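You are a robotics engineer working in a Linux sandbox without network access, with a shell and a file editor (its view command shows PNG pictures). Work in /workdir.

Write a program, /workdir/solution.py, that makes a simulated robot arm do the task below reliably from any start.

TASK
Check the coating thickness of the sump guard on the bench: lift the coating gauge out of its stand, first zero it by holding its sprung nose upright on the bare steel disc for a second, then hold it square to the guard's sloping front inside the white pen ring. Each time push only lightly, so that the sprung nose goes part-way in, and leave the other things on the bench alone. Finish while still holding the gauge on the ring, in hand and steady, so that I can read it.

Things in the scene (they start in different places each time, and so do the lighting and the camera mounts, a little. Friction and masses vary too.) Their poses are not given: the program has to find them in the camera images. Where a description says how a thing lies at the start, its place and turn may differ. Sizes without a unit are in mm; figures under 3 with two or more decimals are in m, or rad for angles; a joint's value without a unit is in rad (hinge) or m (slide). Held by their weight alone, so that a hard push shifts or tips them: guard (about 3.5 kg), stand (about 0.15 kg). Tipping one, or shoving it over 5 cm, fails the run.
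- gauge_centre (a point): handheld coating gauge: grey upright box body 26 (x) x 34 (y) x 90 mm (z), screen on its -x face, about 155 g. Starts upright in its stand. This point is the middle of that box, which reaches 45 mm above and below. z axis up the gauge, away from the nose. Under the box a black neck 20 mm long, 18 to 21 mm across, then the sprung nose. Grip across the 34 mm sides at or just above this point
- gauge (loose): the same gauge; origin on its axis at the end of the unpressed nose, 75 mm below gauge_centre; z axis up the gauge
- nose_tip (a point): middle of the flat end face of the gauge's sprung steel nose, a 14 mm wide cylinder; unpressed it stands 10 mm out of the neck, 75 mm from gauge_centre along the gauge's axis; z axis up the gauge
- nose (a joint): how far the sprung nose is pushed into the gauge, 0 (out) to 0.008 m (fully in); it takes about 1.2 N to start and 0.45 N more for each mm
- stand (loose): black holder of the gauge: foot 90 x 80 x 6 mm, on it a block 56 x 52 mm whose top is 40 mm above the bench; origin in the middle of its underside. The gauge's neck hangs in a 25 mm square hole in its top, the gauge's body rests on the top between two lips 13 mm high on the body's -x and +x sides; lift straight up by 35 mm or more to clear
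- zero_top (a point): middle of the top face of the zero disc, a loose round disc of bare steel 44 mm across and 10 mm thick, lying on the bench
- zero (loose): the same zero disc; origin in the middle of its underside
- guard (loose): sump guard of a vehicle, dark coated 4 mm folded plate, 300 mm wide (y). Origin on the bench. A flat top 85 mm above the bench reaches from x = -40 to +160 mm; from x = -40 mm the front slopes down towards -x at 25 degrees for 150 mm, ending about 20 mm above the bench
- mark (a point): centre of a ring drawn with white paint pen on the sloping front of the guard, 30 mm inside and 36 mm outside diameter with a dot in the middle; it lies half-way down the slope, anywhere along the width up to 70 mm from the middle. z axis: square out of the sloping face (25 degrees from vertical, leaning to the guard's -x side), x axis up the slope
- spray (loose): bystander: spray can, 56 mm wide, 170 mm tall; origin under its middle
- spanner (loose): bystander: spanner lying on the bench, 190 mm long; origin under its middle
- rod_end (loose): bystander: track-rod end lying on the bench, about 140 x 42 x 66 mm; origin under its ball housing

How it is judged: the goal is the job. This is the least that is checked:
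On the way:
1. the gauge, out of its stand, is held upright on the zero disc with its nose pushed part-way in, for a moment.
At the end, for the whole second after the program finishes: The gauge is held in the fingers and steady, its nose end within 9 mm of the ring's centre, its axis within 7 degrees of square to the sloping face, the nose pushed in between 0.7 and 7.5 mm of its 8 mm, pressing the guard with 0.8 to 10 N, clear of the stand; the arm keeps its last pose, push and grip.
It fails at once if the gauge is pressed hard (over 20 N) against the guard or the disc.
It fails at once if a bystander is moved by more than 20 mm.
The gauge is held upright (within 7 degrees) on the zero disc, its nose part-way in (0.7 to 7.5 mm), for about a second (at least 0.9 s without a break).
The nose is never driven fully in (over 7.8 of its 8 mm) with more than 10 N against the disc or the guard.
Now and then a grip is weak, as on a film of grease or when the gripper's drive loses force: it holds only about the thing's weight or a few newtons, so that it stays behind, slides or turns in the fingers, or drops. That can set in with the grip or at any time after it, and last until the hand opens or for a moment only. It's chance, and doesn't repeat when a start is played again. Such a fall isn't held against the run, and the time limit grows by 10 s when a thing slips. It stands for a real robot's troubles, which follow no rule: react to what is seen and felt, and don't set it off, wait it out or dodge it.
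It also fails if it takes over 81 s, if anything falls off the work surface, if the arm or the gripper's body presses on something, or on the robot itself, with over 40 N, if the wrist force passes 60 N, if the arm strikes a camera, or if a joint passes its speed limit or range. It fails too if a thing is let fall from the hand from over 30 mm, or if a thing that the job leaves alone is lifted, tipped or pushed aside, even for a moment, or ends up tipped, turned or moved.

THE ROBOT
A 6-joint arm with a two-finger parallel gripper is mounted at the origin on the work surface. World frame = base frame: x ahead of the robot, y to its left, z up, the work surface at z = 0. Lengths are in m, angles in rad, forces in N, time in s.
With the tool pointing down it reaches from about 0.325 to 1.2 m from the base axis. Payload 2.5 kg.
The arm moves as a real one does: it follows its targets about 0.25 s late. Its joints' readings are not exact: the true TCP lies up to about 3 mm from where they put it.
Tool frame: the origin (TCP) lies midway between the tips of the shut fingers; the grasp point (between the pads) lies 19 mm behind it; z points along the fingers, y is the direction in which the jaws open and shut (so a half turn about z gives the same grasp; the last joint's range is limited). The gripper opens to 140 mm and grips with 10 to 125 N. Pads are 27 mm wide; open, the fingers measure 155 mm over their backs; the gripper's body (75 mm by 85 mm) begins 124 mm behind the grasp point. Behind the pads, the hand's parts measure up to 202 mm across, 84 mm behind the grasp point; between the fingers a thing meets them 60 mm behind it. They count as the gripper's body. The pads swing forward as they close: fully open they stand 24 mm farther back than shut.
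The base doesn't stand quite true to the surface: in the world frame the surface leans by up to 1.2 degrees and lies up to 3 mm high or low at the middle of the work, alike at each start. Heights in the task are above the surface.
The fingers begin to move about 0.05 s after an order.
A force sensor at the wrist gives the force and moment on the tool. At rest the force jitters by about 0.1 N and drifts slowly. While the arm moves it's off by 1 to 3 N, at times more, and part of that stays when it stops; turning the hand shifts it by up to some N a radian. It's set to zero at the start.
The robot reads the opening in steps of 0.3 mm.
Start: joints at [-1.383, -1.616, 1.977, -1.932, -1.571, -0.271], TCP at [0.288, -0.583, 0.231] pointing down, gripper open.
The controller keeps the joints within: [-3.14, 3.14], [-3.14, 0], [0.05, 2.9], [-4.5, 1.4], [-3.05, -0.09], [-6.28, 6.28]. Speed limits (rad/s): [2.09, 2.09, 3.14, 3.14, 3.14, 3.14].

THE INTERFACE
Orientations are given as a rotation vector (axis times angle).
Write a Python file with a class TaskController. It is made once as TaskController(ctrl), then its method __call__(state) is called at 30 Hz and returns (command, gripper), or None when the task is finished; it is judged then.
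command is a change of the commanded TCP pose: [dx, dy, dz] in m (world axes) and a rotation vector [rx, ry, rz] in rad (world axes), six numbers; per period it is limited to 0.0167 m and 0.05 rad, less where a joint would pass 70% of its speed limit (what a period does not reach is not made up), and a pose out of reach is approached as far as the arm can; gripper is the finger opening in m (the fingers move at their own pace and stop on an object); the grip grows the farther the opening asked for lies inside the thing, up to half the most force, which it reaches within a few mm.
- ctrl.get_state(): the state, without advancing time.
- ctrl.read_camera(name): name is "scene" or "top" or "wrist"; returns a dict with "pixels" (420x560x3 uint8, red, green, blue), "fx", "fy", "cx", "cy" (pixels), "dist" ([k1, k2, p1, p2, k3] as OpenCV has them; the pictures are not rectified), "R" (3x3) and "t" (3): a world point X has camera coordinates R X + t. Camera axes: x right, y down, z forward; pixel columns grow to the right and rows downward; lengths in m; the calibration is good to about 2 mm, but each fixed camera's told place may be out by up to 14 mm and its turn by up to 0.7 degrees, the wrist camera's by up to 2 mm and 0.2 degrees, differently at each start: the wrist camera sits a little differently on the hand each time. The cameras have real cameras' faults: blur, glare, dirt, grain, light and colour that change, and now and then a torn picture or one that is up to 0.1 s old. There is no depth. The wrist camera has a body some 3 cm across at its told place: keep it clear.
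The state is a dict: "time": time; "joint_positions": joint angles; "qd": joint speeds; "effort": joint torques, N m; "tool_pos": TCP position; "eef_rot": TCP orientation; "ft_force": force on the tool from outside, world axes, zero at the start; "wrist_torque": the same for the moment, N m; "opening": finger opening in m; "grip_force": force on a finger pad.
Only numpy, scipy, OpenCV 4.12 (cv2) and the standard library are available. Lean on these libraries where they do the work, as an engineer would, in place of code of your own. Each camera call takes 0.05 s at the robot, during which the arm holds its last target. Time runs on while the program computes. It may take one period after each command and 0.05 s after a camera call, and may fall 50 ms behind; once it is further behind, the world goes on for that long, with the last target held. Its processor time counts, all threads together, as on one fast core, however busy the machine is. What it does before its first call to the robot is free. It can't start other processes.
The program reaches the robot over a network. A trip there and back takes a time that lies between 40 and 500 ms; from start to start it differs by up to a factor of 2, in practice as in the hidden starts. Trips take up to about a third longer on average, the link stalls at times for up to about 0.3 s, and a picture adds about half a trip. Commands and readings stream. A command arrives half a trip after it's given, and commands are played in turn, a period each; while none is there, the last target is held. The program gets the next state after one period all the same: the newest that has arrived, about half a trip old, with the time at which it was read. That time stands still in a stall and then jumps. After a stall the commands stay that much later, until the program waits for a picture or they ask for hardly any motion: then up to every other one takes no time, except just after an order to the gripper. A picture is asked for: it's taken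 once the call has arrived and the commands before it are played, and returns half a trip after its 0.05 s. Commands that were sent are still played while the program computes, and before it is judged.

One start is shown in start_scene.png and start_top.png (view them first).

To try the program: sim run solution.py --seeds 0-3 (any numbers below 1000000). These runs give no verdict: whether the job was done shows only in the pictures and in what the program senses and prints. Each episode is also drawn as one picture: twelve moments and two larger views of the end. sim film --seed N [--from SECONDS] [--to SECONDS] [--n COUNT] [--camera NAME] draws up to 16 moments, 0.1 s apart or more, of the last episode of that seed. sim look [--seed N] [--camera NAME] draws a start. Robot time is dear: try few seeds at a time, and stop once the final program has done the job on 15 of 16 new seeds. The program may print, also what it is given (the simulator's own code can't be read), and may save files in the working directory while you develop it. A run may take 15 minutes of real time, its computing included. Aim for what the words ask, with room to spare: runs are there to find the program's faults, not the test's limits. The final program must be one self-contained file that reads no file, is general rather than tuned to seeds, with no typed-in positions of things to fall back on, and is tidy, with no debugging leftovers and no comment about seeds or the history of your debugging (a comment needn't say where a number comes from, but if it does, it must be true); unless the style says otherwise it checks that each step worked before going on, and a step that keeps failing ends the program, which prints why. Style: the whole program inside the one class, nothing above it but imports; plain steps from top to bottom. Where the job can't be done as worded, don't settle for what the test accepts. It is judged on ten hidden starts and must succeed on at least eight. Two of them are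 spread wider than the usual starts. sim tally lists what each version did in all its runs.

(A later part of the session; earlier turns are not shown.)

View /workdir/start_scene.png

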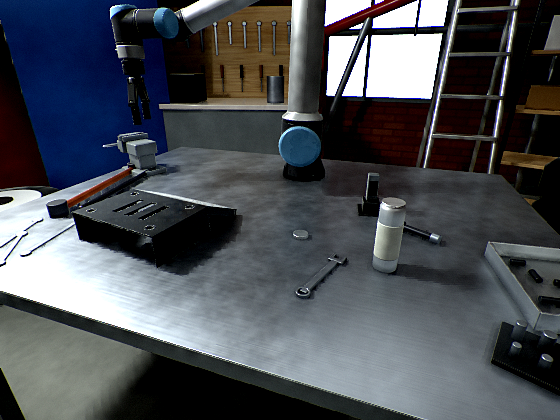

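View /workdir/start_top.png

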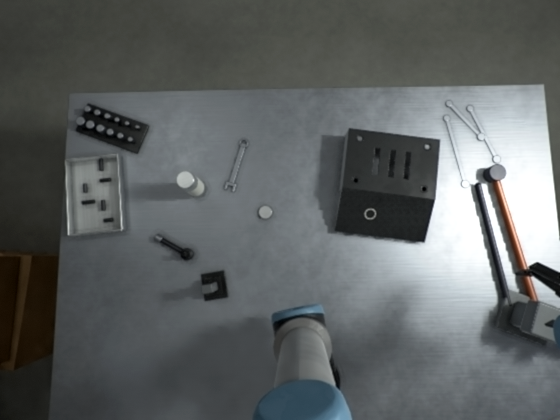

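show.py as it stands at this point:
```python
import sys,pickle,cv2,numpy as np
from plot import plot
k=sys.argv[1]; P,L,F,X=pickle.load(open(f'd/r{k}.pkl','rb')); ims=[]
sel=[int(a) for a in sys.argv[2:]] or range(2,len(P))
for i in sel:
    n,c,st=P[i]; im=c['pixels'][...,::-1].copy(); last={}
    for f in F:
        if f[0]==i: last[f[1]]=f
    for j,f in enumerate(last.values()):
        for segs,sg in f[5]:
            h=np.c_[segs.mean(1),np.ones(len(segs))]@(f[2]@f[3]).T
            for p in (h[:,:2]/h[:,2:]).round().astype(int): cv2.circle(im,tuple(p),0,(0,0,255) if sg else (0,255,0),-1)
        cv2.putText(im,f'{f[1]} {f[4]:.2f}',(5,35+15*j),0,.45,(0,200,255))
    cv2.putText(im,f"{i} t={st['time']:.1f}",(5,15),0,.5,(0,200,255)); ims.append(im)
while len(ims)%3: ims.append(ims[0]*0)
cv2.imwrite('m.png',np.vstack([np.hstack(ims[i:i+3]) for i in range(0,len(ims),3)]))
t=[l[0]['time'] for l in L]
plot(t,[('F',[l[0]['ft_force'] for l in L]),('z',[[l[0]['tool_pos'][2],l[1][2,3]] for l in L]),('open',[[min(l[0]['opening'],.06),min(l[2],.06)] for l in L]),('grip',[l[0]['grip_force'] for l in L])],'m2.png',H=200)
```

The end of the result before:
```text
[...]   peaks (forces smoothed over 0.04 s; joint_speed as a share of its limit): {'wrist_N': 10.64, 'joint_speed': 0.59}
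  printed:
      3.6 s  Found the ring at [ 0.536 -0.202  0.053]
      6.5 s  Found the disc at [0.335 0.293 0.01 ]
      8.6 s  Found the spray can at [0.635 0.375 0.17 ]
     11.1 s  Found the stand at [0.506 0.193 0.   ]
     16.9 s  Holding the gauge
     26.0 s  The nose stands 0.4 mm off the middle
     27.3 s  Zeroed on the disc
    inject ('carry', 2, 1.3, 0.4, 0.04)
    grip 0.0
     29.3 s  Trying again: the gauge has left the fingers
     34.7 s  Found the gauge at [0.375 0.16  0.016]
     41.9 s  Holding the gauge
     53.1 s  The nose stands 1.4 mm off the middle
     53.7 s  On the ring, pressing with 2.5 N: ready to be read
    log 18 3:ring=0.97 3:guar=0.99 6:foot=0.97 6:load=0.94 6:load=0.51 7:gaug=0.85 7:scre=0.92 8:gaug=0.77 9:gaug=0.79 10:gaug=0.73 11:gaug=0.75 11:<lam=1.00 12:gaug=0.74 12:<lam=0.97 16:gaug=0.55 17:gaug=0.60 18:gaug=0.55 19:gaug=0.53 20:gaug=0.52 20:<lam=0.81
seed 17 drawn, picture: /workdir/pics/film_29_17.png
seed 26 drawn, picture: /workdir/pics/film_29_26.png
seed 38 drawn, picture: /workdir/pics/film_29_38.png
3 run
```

```bash
cd /workdir; python3 show.py 19 13 14 15
```

View /workdir/m2.png

View /workdir/pics/film_29_38.png

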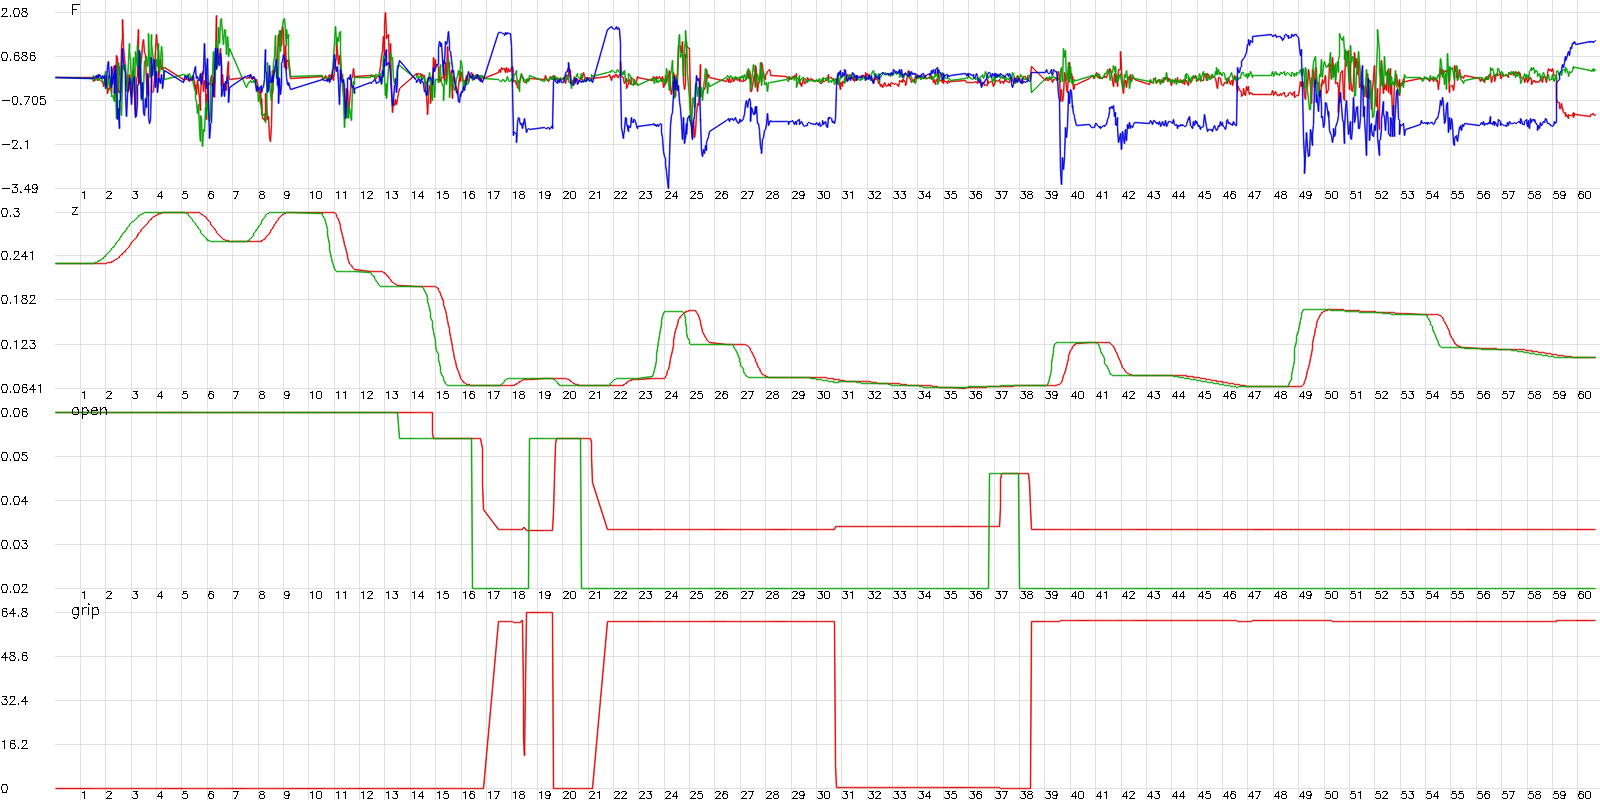

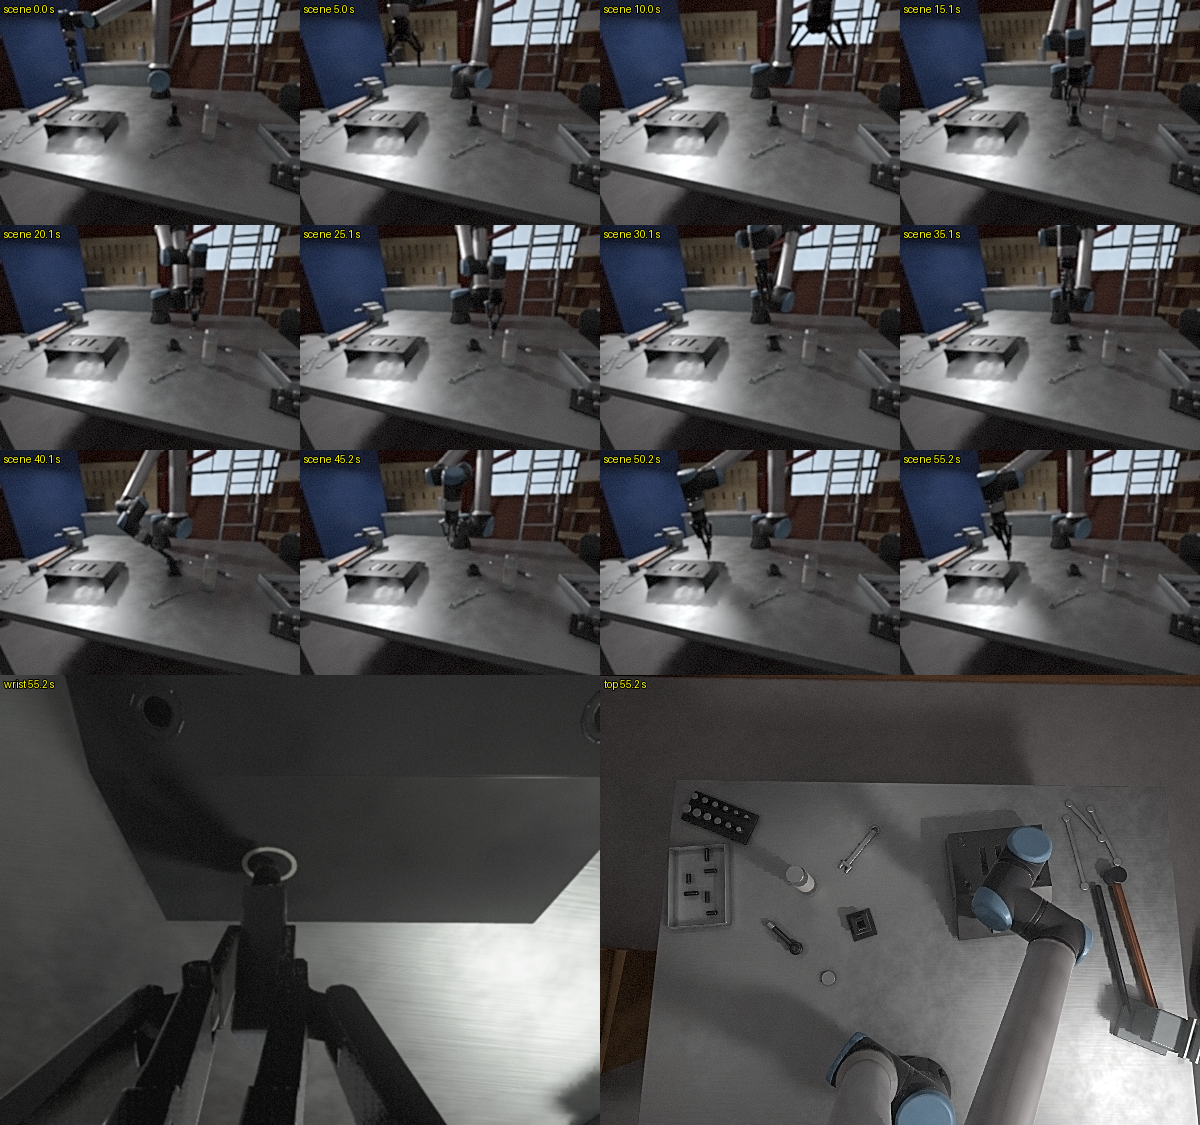

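```bash
cd /workdir; sed -n 340,800p solution.py; awk 'length>120' solution.py
```

```text
    def check_lying(self, view):
        """The pose of the gauge if it lies in this view, else None. Looks again from both sides."""
        gauge, score = self.fit_lying([view], self.lying_guesses(view), 0.005, 0, 0)
        if score < 0.6:
            return None
        over = self.pose([*gauge[:2, 3], 0.21 + gauge[2, 3]], yaw=np.arctan2(gauge[1, 2], gauge[0, 2]))
        views = []
        for side in (-0.1, 0.06):
            views.append((yield from self.look_from(over @ self.pose([0.05, side, 0], pitch=np.pi))))
        flat, flat_score = self.fit_lying(views, self.rolled(gauge), 0.008, 0.008, 0)
        propped, score = self.fit_lying(views, self.rolled(self.raised(flat, 0.002)), 0.004, 0.008, 0.25)
        if max(score, flat_score) < 0.62:
            return None
        return propped if score > flat_score + 0.06 else flat

    def lying_guesses(self, view):
        """Poses of a lying gauge whose neck is one of the view's small dark patches."""
        evidence = self.match(self.plan(view, 0.02), self.circle(0.011, 32), signed=True)
        outline = [(self.rectangle(0.01, 0.01, 6), True), (self.rectangle(0.045, 0.014, 10) + [0.055, 0, 0.01], False)]
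        fits = [self.fit([view], lambda eye: outline, self.support(view, np.r_[xy, 0.02]), [0.004, 0.004, 0, 0, 0, np.pi], 80)
                for _, xy in self.peaks(evidence, 10, apart=0.02)]
        return [gauge for neck, _ in sorted(fits, key=lambda fit: -fit[1])[:4]
                for gauge in self.rolled(neck @ self.pose([0.055, 0, -0.005], pitch=np.pi / 2))]

    def support(self, view, point):
        """A frame on the ray through `point`, 20 mm over the guard or the bench and level with it."""
        top = self.guard @ self.pose([0.06, 0, 0.085])
        front = self.guard @ self.pose([-0.04, 0, 0.085], pitch=-self.SLOPE) @ self.pose([-0.075, 0, 0])
        for face, half_length in ((top, 0.1), (front, 0.075)):
            local = self.on_plane(view, point, face @ self.pose([0, 0, 0.02]))
            if abs(local[0]) < half_length and abs(local[1]) < 0.15:
                return face @ self.pose([*local, 0.02])
        return self.pose(point)

    def rolled(self, gauge):
        return [gauge @ self.pose(yaw=turn) for turn in np.arange(4) * np.pi / 2]

    def fit_lying(self, views, guesses, level, height, tilt):
        """The best fit from several guesses. One that explains the screen too is preferred."""
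        fits = []
        for guess in guesses:
            up = abs(guess[2, :3]) > 0.7
            span = [*np.where(up, height, level), *np.where(up, 0.08, tilt)]
            gauge, score = self.fit(views, self.gauge_edges, guess, span, size=120 if tilt else 40)
            fits.append((gauge, score + 0.05 * (gauge[2, 0] < -0.7)))
        return max(fits, key=lambda fit: fit[1])

    def slanted_grasp(self, gauge):
        """A tool pose on the lying gauge, slanted towards its top end as far as there is room."""
        face_up = min(self.rolled(gauge), key=lambda pose: pose[2, 0])
        thickness = abs(face_up[:3, 0] @ gauge[:3, :3]) @ self.BODY
        tools = [face_up @ self.pose([-thickness / 2 - 0.005, 0, 0.006], pitch=np.pi - slant) @ self.pose([0, 0, 0.019])
                 for slant in np.radians([42, 50, 58, 66, 74])]
        return max(tools, key=lambda tool: min(self.clearance(tool), 0.012) - 0.1 * max(0, tool[2, 2] + 0.62))

    # ------------------------------------------------------------------ planning

    def tool_for(self, spot, gap):
        """The tool pose that puts the nose `gap` above `spot`, along its z axis."""
        return spot @ self.pose([0, 0, self.NOSE + gap]) @ np.linalg.inv(self.hold)

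    def best_spin(self, surface):
        """Turns a surface's frame about its normal so that the hand has room there.

        On a slope this puts the camera and the screen on the upper side.
        """
        def cost(spot):
            tool = self.tool_for(spot, 0)
            turn = Rotation.from_matrix(tool[:3, :3] @ self.target[:3, :3].T).magnitude()
            cramped = max(0.0, 0.03 - self.clearance(tool))
            return 10 * cramped - (tool @ self.mount)[2, 3] + 0.3 * tool[2, 2] + 0.005 * turn

        spins = np.radians(np.arange(0, 360, 10))
        return min((surface @ self.pose(yaw=spin) for spin in spins), key=cost)

    def clearance(self, tool):
        """Room between the hand, taken as balls, and the guard, stand, can and inner reach."""
        balls = [[0, 0, -0.17, 0.055], [0, 0, -0.26, 0.06], [0, 0, -0.35, 0.07],
                 [*self.mount[:3, 3], 0.03]]
        for side in (-1, 1):
            balls += [[0, side * 0.026, -0.015, 0.014], [0, side * 0.034, -0.055, 0.02],
                      [0, side * 0.052, -0.1, 0.03]]
        if self.hold is not None:
            balls.append([*self.hold[:3, 3], 0.03])
        balls = np.array(balls)
        centres = balls[:, :3] @ tool[:3, :3].T + tool[:3, 3]

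        x, y, z = ((centres - self.guard[:3, 3]) @ self.guard[:3, :3]).T
        top = 0.085 + np.minimum(x + 0.04, 0) * np.tan(self.SLOPE)
        outside = np.maximum([abs(x + 0.008) - 0.168, abs(y) - 0.15, z - top], 0)
        gaps = [np.linalg.norm(outside, axis=0)]
        for post, radius, height in [(self.stand, 0.035, 0.05), *((can, 0.028, self.CAN_Z) for can in self.cans)]:
            aside = np.linalg.norm(centres[:, :2] - post[:2, 3], axis=1) - radius
            gaps.append(np.linalg.norm(np.maximum([aside, centres[:, 2] - height], 0), axis=0))
        return min((gaps - balls[:, 3]).min(), np.hypot(*self.wrist(tool)[:2]) - 0.21)

    def wrist(self, tool):
        return tool[:3, 3] - self.WRIST * tool[:3, 2]

    def base_angle(self, tool):
        x, y, _ = self.wrist(tool)
        return np.arctan2(y, x) - np.arcsin(min(self.SHOULDER / np.hypot(x, y), 1.0))

    def path(self, start, goal, shares):
        """Poses along a straight line, turning the way round that the last joint allows."""
        turn = Rotation.from_matrix(goal[:3, :3] @ start[:3, :3].T)
        quat = turn.as_quat(canonical=True)
        yaw = 2 * np.arctan2(quat[2], quat[3])
        tilt = (Rotation.from_euler("z", -yaw) * turn).as_rotvec()
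        joints = self.state["joint_positions"]
        so_far = Rotation.from_matrix(start[:3, :3] @ self.tool()[:3, :3].T).as_rotvec()[2]
        last = joints[5] + self.base_angle(goal) - joints[0] - so_far - yaw
        if abs(last) > 5.3:
            yaw += 2 * np.pi * np.sign(last)
        turns = Rotation.from_rotvec(np.outer(shares, [0, 0, yaw])) * Rotation.from_rotvec(np.outer(shares, tilt))
        poses = np.tile(np.eye(4), (len(shares), 1, 1))
        poses[:, :3, :3] = turns.as_matrix() @ start[:3, :3]
        poses[:, :3, 3] = start[:3, 3] + np.outer(shares, goal[:3, 3] - start[:3, 3])
        return poses

    # ------------------------------------------------------------------ motion

    def tool(self):
        pose = self.pose(self.state["tool_pos"])
        pose[:3, :3] = Rotation.from_rotvec(self.state["eef_rot"]).as_matrix()
        return pose

    def tick(self, target):
        """Sends one command and watches the grip."""
        turn = Rotation.from_matrix(target[:3, :3] @ self.target[:3, :3].T).as_rotvec()
        command = np.r_[target[:3, 3] - self.target[:3, 3], turn]
        self.target = target
        yield command, self.jaw
        if self.hold is not None:
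            if self.state["opening"] < self.width - 0.006:
                self.hold = None
                raise self.Retry("the gauge has left the fingers")
            if self.state["grip_force"] < 20:
                self.weak = True

    def wait(self, seconds):
        for _ in range(round(seconds * self.RATE)):
            yield from self.tick(self.target)

    def mean_force(self):
        readings = []
        for _ in range(7):
            yield from self.tick(self.target)
            readings.append(self.state["ft_force"])
        return np.mean(readings, axis=0)

    def move(self, goal, speed=0.45):
        """Sends a smooth move that keeps within the tool's and the joints' speed limits."""
        def shares(count):
            return (1 - np.cos(np.linspace(0, np.pi, count + 1))) / 2

        poses = self.path(self.target, goal, shares(20))
        steps = np.linalg.norm(np.diff(poses[:, :3, 3], axis=0), axis=1)
        turns = Rotation.from_matrix(poses[1:, :3, :3] @ poses[:-1, :3, :3].transpose(0, 2, 1)).as_rotvec()
        base = np.diff([self.base_angle(pose) for pose in poses])
        slowest = max(steps.max() / speed, np.linalg.norm(turns, axis=1).max() / 1.4,
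                      abs(base).max() / 1.2, abs(base - turns[:, 2]).max() / 1.9)
        seconds = max(20 * slowest, np.sqrt(2.5 * steps.sum()))
        for pose in self.path(self.target, goal, shares(int(seconds * self.RATE) + 1))[1:]:
            yield from self.tick(pose)

    def arrive(self, goal, speed=0.45, within=0.0004):
        """Moves, and waits until the arm is there."""
        for _ in range(2):
            yield from self.move(goal, speed)
            patience = self.state["time"] + 1.2
            while self.state["time"] < patience or abs(self.state["qd"]).max() > 0.02:
                error = np.linalg.inv(goal) @ self.tool()
                turn = Rotation.from_matrix(error[:3, :3]).magnitude()
                if max(np.linalg.norm(error[:3, 3]), 0.2 * turn) < within:
                    return
                yield from self.tick(self.target)
            self.target = self.tool()
        raise self.Retry("the arm does not reach its target")

    def carry(self, goal):
        """Takes the gauge up, over and down to `goal`, as low as the things on the bench allow."""
        def nose(tool):
            return (tool @ self.hold @ [0, 0, -self.NOSE, 1])[:3]

        turn = Rotation.from_matrix(goal[:3, :3] @ self.target[:3, :3].T).magnitude()
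        if np.linalg.norm((nose(goal) - nose(self.target))[:2]) > 0.03 or turn > 0.6:
            for height in (0.11, self.CAN_Z + 0.035):
                ends = [self.raised(tool, max(0, height - nose(tool)[2])) for tool in (self.target, goal)]
                way = self.path(*ends, np.linspace(0, 1, 15))
                if self.cans and min(self.clearance(tool) for tool in way) > 0.025:
                    break
            yield from self.move(ends[0], speed=0.25)
            yield from self.move(ends[1])
        yield from self.arrive(goal, speed=0.25, within=0.003)

    def look_from(self, tool):
        yield from self.arrive(tool, within=0.006)
        return self.picture("wrist")

    def look_down(self, xy, height):
        """Takes a wrist picture with `xy` in the part that the fingers leave free."""
        return (yield from self.look_from(self.pose([xy[0] + 0.06, xy[1] - 0.02, height], pitch=np.pi)))

    # ------------------------------------------------------------------ finding things

    def ring_map(self, view):
        return self.match(self.plan(view, self.RING_Z), self.band(0.013, 0.02), signed=True)

    def stand_map(self, view):
        plan = self.plan(view, 0.01)
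        square = self.rectangle(0.043, 0.043, 30)
        return np.max([self.match(plan, square @ self.pose(yaw=yaw)[:3, :3], signed=True)
                       for yaw in np.radians(np.arange(0, 90, 10))], axis=0)

    def disc_map(self, view):
        """Round outlines of the disc's size, except dark ones and the ring."""
        plan = self.plan(view, 0.01)
        bright = cv2.blur(plan["grey"], (11, 11)) / (cv2.blur(plan["grey"], (31, 31)) + 1)
        evidence = self.match(plan, self.circle(0.021, 64), signed=False) * np.minimum(bright / 0.9, 1)
        return evidence - self.around(evidence, self.ring[:2, 3], 0.07)

    def can_map(self, view):
        """Round outlines of the size of the can's top, on the disc's side of the bench."""
        evidence = self.match(self.plan(view, self.CAN_Z), self.circle(0.0252, 64), signed=False)
        return self.around(evidence, self.disc[:2, 3], 0.55) - self.around(evidence, self.ring[:2, 3], 0.1)

    def fit_ring(self, view, xy):
        """The ring's pose, or None. Its turn comes from the outline of the guard."""
        ring, score = self.fit([view], self.ring_edges, self.pose([*xy, self.RING_Z], pitch=-self.SLOPE),
                               [0.045, 0.045, 0, 0, 0, 0], size=300)
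        ring = self.pose([*self.on_plane(view, ring[:3, 3], self.pose([0, 0, self.RING_Z])), self.RING_Z])
        front, guard_score = self.fit([view], self.guard_edges, ring, [0.004, 0.075, 0.004, 0, 0, 1.3], size=400)
        if score < 0.55 or guard_score < 0.55:
            return None
        self.guard = front @ self.pose([0.04 + 0.075 * np.cos(self.SLOPE), 0, -self.RING_Z])
        return ring @ self.pose(yaw=self.yaw(front), pitch=-self.SLOPE)

    def centre(self, view, spot, outline, signed):
        """Corrects the place of a round outline from the part of it that shows beside the gauge."""
        if self.is_steep(view, spot):
            side = (np.linalg.inv(spot) @ view["pose"])[:2, 3]
            outline = outline[outline[:, 0, :2] @ side > 0.004 * np.linalg.norm(side)]
        better, score = self.fit([view], lambda eye: [(outline, signed)], spot, [0.014, 0.014, 0, 0, 0, 0], size=150)
        if score > 0.55:
            return better
        self.say("The outline does not show beside the nose: going by the earlier pictures")
        return spot

    @staticmethod
    def is_steep(view, spot):
        """Whether the camera looks so nearly along a surface's normal that its height matters little."""
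        eye = (np.linalg.inv(spot) @ view["pose"])[:3, 3]
        return eye[2] > 0.85 * np.linalg.norm(eye)

    def fit_stand(self, view, xy):
        """The stand's pose, or None. The gauge's top tells its length from its width."""
        stand, score = self.fit([view], self.foot_edges, self.pose([*xy, 0]), [0.04, 0.04, 0, 0, 0, 1.0], size=200)
        fits = [self.fit([view], self.loaded_stand_edges, stand @ self.pose(yaw=yaw), [0.006, 0.006, 0, 0, 0, 0.08])
                for yaw in (0, -np.sign(stand[1, 0]) * np.pi / 2)]
        stand, score = max(fits, key=lambda fit: fit[1])
        return stand if score > 0.5 else None

    def fit_disc(self, view, xy):
        """The pose of the disc's top, or None."""
        score, xy = self.peaks(self.around(self.disc_map(view), xy, 0.05), 1)[0]
        return self.pose([*xy, 0.01]) if score > 0.68 else None

    def fit_can(self, view, xy):
        """The pose of the can's top, or None."""
        score, xy = self.peaks(self.around(self.can_map(view), xy, 0.05), 1)[0]
        return self.pose([*xy, self.CAN_Z]) if score > 0.62 else None

    # ------------------------------------------------------------------ edge models
    # A model is a list of (segments, signed) as seen from `eye`, in the thing's own frame.
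    # Signed segments have the darker side on their left; the others may have it on either.

    def ring_edges(self, eye):
        return [(self.band(0.0146, 0.0184), True)]

    def guard_edges(self, eye):
        """The sloping front and the sides of the top, about the middle of the front."""
        front = self.rectangle(0.075, 0.15, 24) @ self.pose(pitch=-self.SLOPE)[:3, :3].T
        fold = 0.075 * np.array([np.cos(self.SLOPE), 0, np.sin(self.SLOPE)])
        sides = [self.line(fold + [0, y, 0], fold + [0.1, y, 0], 8) for y in (-0.15, 0.15)]
        return [(segments, False) for segments in [front, *sides]]

    def foot_edges(self, eye):
        return [(self.rectangle(0.045, 0.04, 16) + [0, 0, 0.005], True)]

    def loaded_stand_edges(self, eye):
        return self.foot_edges(eye) + [(self.rectangle(0.013, 0.017, 8)[:, ::-1] + [0, 0, 0.128], True)]

    def screen_edges(self, eye):
        """The screen and the two buttons, placed as measured in wrist pictures."""
        onto_face = self.pose(pitch=-np.pi / 2)[:3, :3].T
        screen = self.rectangle(0.012, 0.0105, 10)[:, ::-1] @ onto_face + [-0.013, 0, 0.024]
        buttons = [self.circle(0.004, 12) @ onto_face + [-0.013, y, -0.002] for y in (-0.007, 0.007)]
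        return [(segments, True) for segments in [screen, *buttons]]

    def gauge_edges(self, eye):
        """The rounded edges of the body that face the eye, and the screen and neck if they show."""
        rounding = 0.003
        half = self.BODY / 2
        parts = self.screen_edges(eye) if eye[0] < -0.1 * np.linalg.norm(eye) else []
        if abs(eye[2]) < 0.8 * np.linalg.norm(eye):
            corners = [[0, 0.01, -0.052], [0, 0.009, -0.065], [0.007, 0.006, -0.065],
                       [0.007, -0.006, -0.065], [0, -0.009, -0.065], [0, -0.01, -0.052]]
            neck = corners @ self.pose(yaw=np.arctan2(eye[1], eye[0]))[:3, :3].T
            parts += [(self.line(neck[i + 1], neck[i], 10), True) for i in (0, 2, 4)]
        for along in np.eye(3):
            across = along == 0
            for signs in itertools.product((-1, 1), repeat=2):
                corner = signs * (half[across] - rounding)
                ray = eye[across] - corner
                facing = signs * ray > rounding
                if facing.any():
                    outward = np.array(signs) * (1 if facing.all() else abs(ray[::-1]))
                    middle = np.zeros(3)
                    middle[across] = corner + rounding * outward / np.linalg.norm(outward)
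                    parts.append((self.line(middle - 0.8 * half * along, middle + 0.8 * half * along, 8), False))
        return parts

    # ------------------------------------------------------------------ pictures

    def picture(self, name):
        shot = self.ctrl.read_camera(name)
        K = np.array([[shot["fx"], 0, shot["cx"]], [0, shot["fy"], shot["cy"]], [0, 0, 1]])
        grey = cv2.undistort(shot["pixels"], K, np.asarray(shot["dist"])).astype(np.float32).mean(axis=2)
        to_camera = np.vstack([np.c_[shot["R"], shot["t"]], [0, 0, 0, 1]])
        return {"K": K, "P": K @ to_camera[:3], "pose": np.linalg.inv(to_camera),
                "grey": grey, "gradient": self.gradient(grey, 1.0), "plans": {}}

    @staticmethod
    def gradient(grey, blur):
        """The brightness gradient, scaled so that faint and strong edges count much alike."""
        smooth = cv2.GaussianBlur(grey, (0, 0), blur)
        slope = np.dstack([cv2.Sobel(smooth, -1, 1, 0), cv2.Sobel(smooth, -1, 0, 1)]) / 8
        energy = cv2.GaussianBlur(slope[..., 0] ** 2 + slope[..., 1] ** 2, (0, 0), 2.5 * blur)
        return slope / np.sqrt(2 * energy + 1.5 ** 2)[..., None]

    def plan(self, view, z):
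        """The picture laid onto the level plane at height z."""
        if z not in view["plans"]:
            (x, _), (y, _) = self.AREA
            warp = view["P"] @ [[self.CELL, 0, x], [0, self.CELL, y], [0, 0, z], [0, 0, 1]]
            grey = cv2.warpPerspective(view["grey"], warp, self.cell(self.AREA[:, 1]),
                                       flags=cv2.INTER_LINEAR | cv2.WARP_INVERSE_MAP, borderMode=cv2.BORDER_REPLICATE)
            slope = self.gradient(grey, 0.7)
            view["plans"][z] = {"grey": grey, "gradient": slope[..., 0] + 1j * slope[..., 1]}
        return view["plans"][z]

    def match(self, plan, segments, signed):
        """How well a flat outline follows the plan's edges, for every place on the plan."""
        power = 1 if signed else 2      # squaring a complex gradient drops its sign
        cells = np.round(segments.mean(axis=1)[:, :2] / self.CELL).astype(int)
        along = (segments[:, 1, :2] - segments[:, 0, :2]) @ [1, 1j]
        half = abs(cells).max()
        kernel = np.zeros((2 * half + 1, 2 * half + 1), np.complex64)
        np.add.at(kernel, (cells[:, 1] + half, cells[:, 0] + half), (-1j * along / abs(along)) ** power / len(along))
        field = plan["gradient"] ** power
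        return cv2.filter2D(field.real, -1, kernel.real) + cv2.filter2D(field.imag, -1, kernel.imag)

    def peaks(self, evidence, count, avoid=(), apart=0.045):
        """The best (score, xy) of a map, apart from each other and from the places to avoid."""
        evidence, found = evidence.copy(), []
        for _ in range(count):
            for xy in [*avoid, *(xy for _, xy in found)]:
                cv2.circle(evidence, self.cell(xy), round(apart / self.CELL), 0, -1)
            _, score, _, cell = cv2.minMaxLoc(evidence)
            found.append((score, self.AREA[:, 0] + self.CELL * np.array(cell)))
        return found

    def around(self, evidence, xy, radius):
        return evidence * cv2.circle(np.zeros_like(evidence), self.cell(xy), round(radius / self.CELL), 1, -1)

    def cell(self, xy):
        return tuple(round(value) for value in (xy - self.AREA[:, 0]) / self.CELL)

    def fit(self, views, model, guess, span, size=60):
        """The pose near `guess` at which a model lies best on the pictures' edges, and its score.

        `span` bounds the shift (first three) and the turn (last three), in the thing's frame.
        """
        span = np.array(span, float)
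        free = span > 0
        seen = []
        for view in views:
            parts = model((np.linalg.inv(guess) @ view["pose"])[:3, 3])
            points = np.concatenate([segments for segments, _ in parts]).reshape(-1, 3)
            signed = np.concatenate([[flag] * len(segments) for segments, flag in parts])
            seen.append((view, np.c_[points, np.ones(len(points))].T.astype(np.float32), signed))

        def poses(values):
            change = np.zeros((values.shape[1], 6))
            change[:, free] = values.T
            local = np.tile(np.eye(4), (len(change), 1, 1))
            local[:, :3, :3] = Rotation.from_rotvec(change[:, 3:]).as_matrix()
            local[:, :3, 3:] = local[:, :3, :3] @ change[:, :3, None]
            return guess @ local

        def cost(values):
            trials, total = poses(values), 0
            for view, points, signed in seen:
                image = (view["P"] @ trials).astype(np.float32) @ points
                u, v = image[:, 0] / image[:, 2], image[:, 1] / image[:, 2]
                du, dv = u[:, 1::2] - u[:, ::2], v[:, 1::2] - v[:, ::2]
                slope = cv2.remap(view["gradient"], u[:, ::2] + du / 2, v[:, ::2] + dv / 2, cv2.INTER_LINEAR)
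                edge = (slope[..., 1] * du - slope[..., 0] * dv) / (np.hypot(du, dv) + 1e-6)
                total = total + np.where(signed, edge, abs(edge)).mean(axis=1)
            return -total / len(seen)

        rng = np.random.default_rng(0)
        best = differential_evolution(
            cost, np.c_[-span[free], span[free]], init=rng.uniform(-1, 1, (size, free.sum())) * span[free],
            maxiter=45, tol=0.003, rng=rng, polish=False, vectorized=True, updating="deferred")
        return poses(best.x[:, None])[0], -best.fun

    # ------------------------------------------------------------------ geometry

    @staticmethod
    def pose(position=(0, 0, 0), yaw=0.0, pitch=0.0, roll=0.0):
        pose = np.eye(4)
        pose[:3, :3] = Rotation.from_euler("ZYX", [yaw, pitch, roll]).as_matrix()
        pose[:3, 3] = position
        return pose

    @staticmethod
    def yaw(pose):
        return np.arctan2(pose[1, 0], pose[0, 0])

    @staticmethod
    def shifted(pose, by):
        pose = pose.copy()
        pose[:3, 3] += by
        return pose

    def raised(self, pose, by):
        return self.shifted(pose, [0, 0, by])

    @staticmethod
    def on_plane(view, point, plane):
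        """Where the camera's ray through a point meets a frame's xy plane, in that frame."""
        eye, point = (np.array([view["pose"][:3, 3], point]) - plane[:3, 3]) @ plane[:3, :3]
        return (eye + (point - eye) * eye[2] / (eye[2] - point[2]))[:2]

    @staticmethod
    def line(start, end, count):
        points = np.linspace(start, end, count + 1)
        return np.stack([points[:-1], points[1:]], axis=1)

    def rectangle(self, x, y, count):
        corners = [[x, y, 0], [-x, y, 0], [-x, -y, 0], [x, -y, 0], [x, y, 0]]
        return np.concatenate([self.line(a, b, count) for a, b in zip(corners, corners[1:])])

    def circle(self, radius, count):
        angles = self.line(0, 2 * np.pi, count)
        return radius * np.stack([np.cos(angles), np.sin(angles), 0 * angles], axis=2)

    def band(self, inner, outer):
        """Both edges of a bright ring."""
        guesses = [self.hold @ self.pose([0, 0, -0.015], 0, turn * jaws[1], turn * jaws[0]) for turn in (-0.35, 0, 0.35)]
        far, far_score = max((self.fit_in_hand(view, guess, span, size=300) for guess in guesses), key=lambda fit: fit[1])
        fits = [self.fit([view], lambda eye: outline, self.support(view, np.r_[xy, 0.02]), [0.004, 0.004, 0, 0, 0, np.pi], 80)
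```

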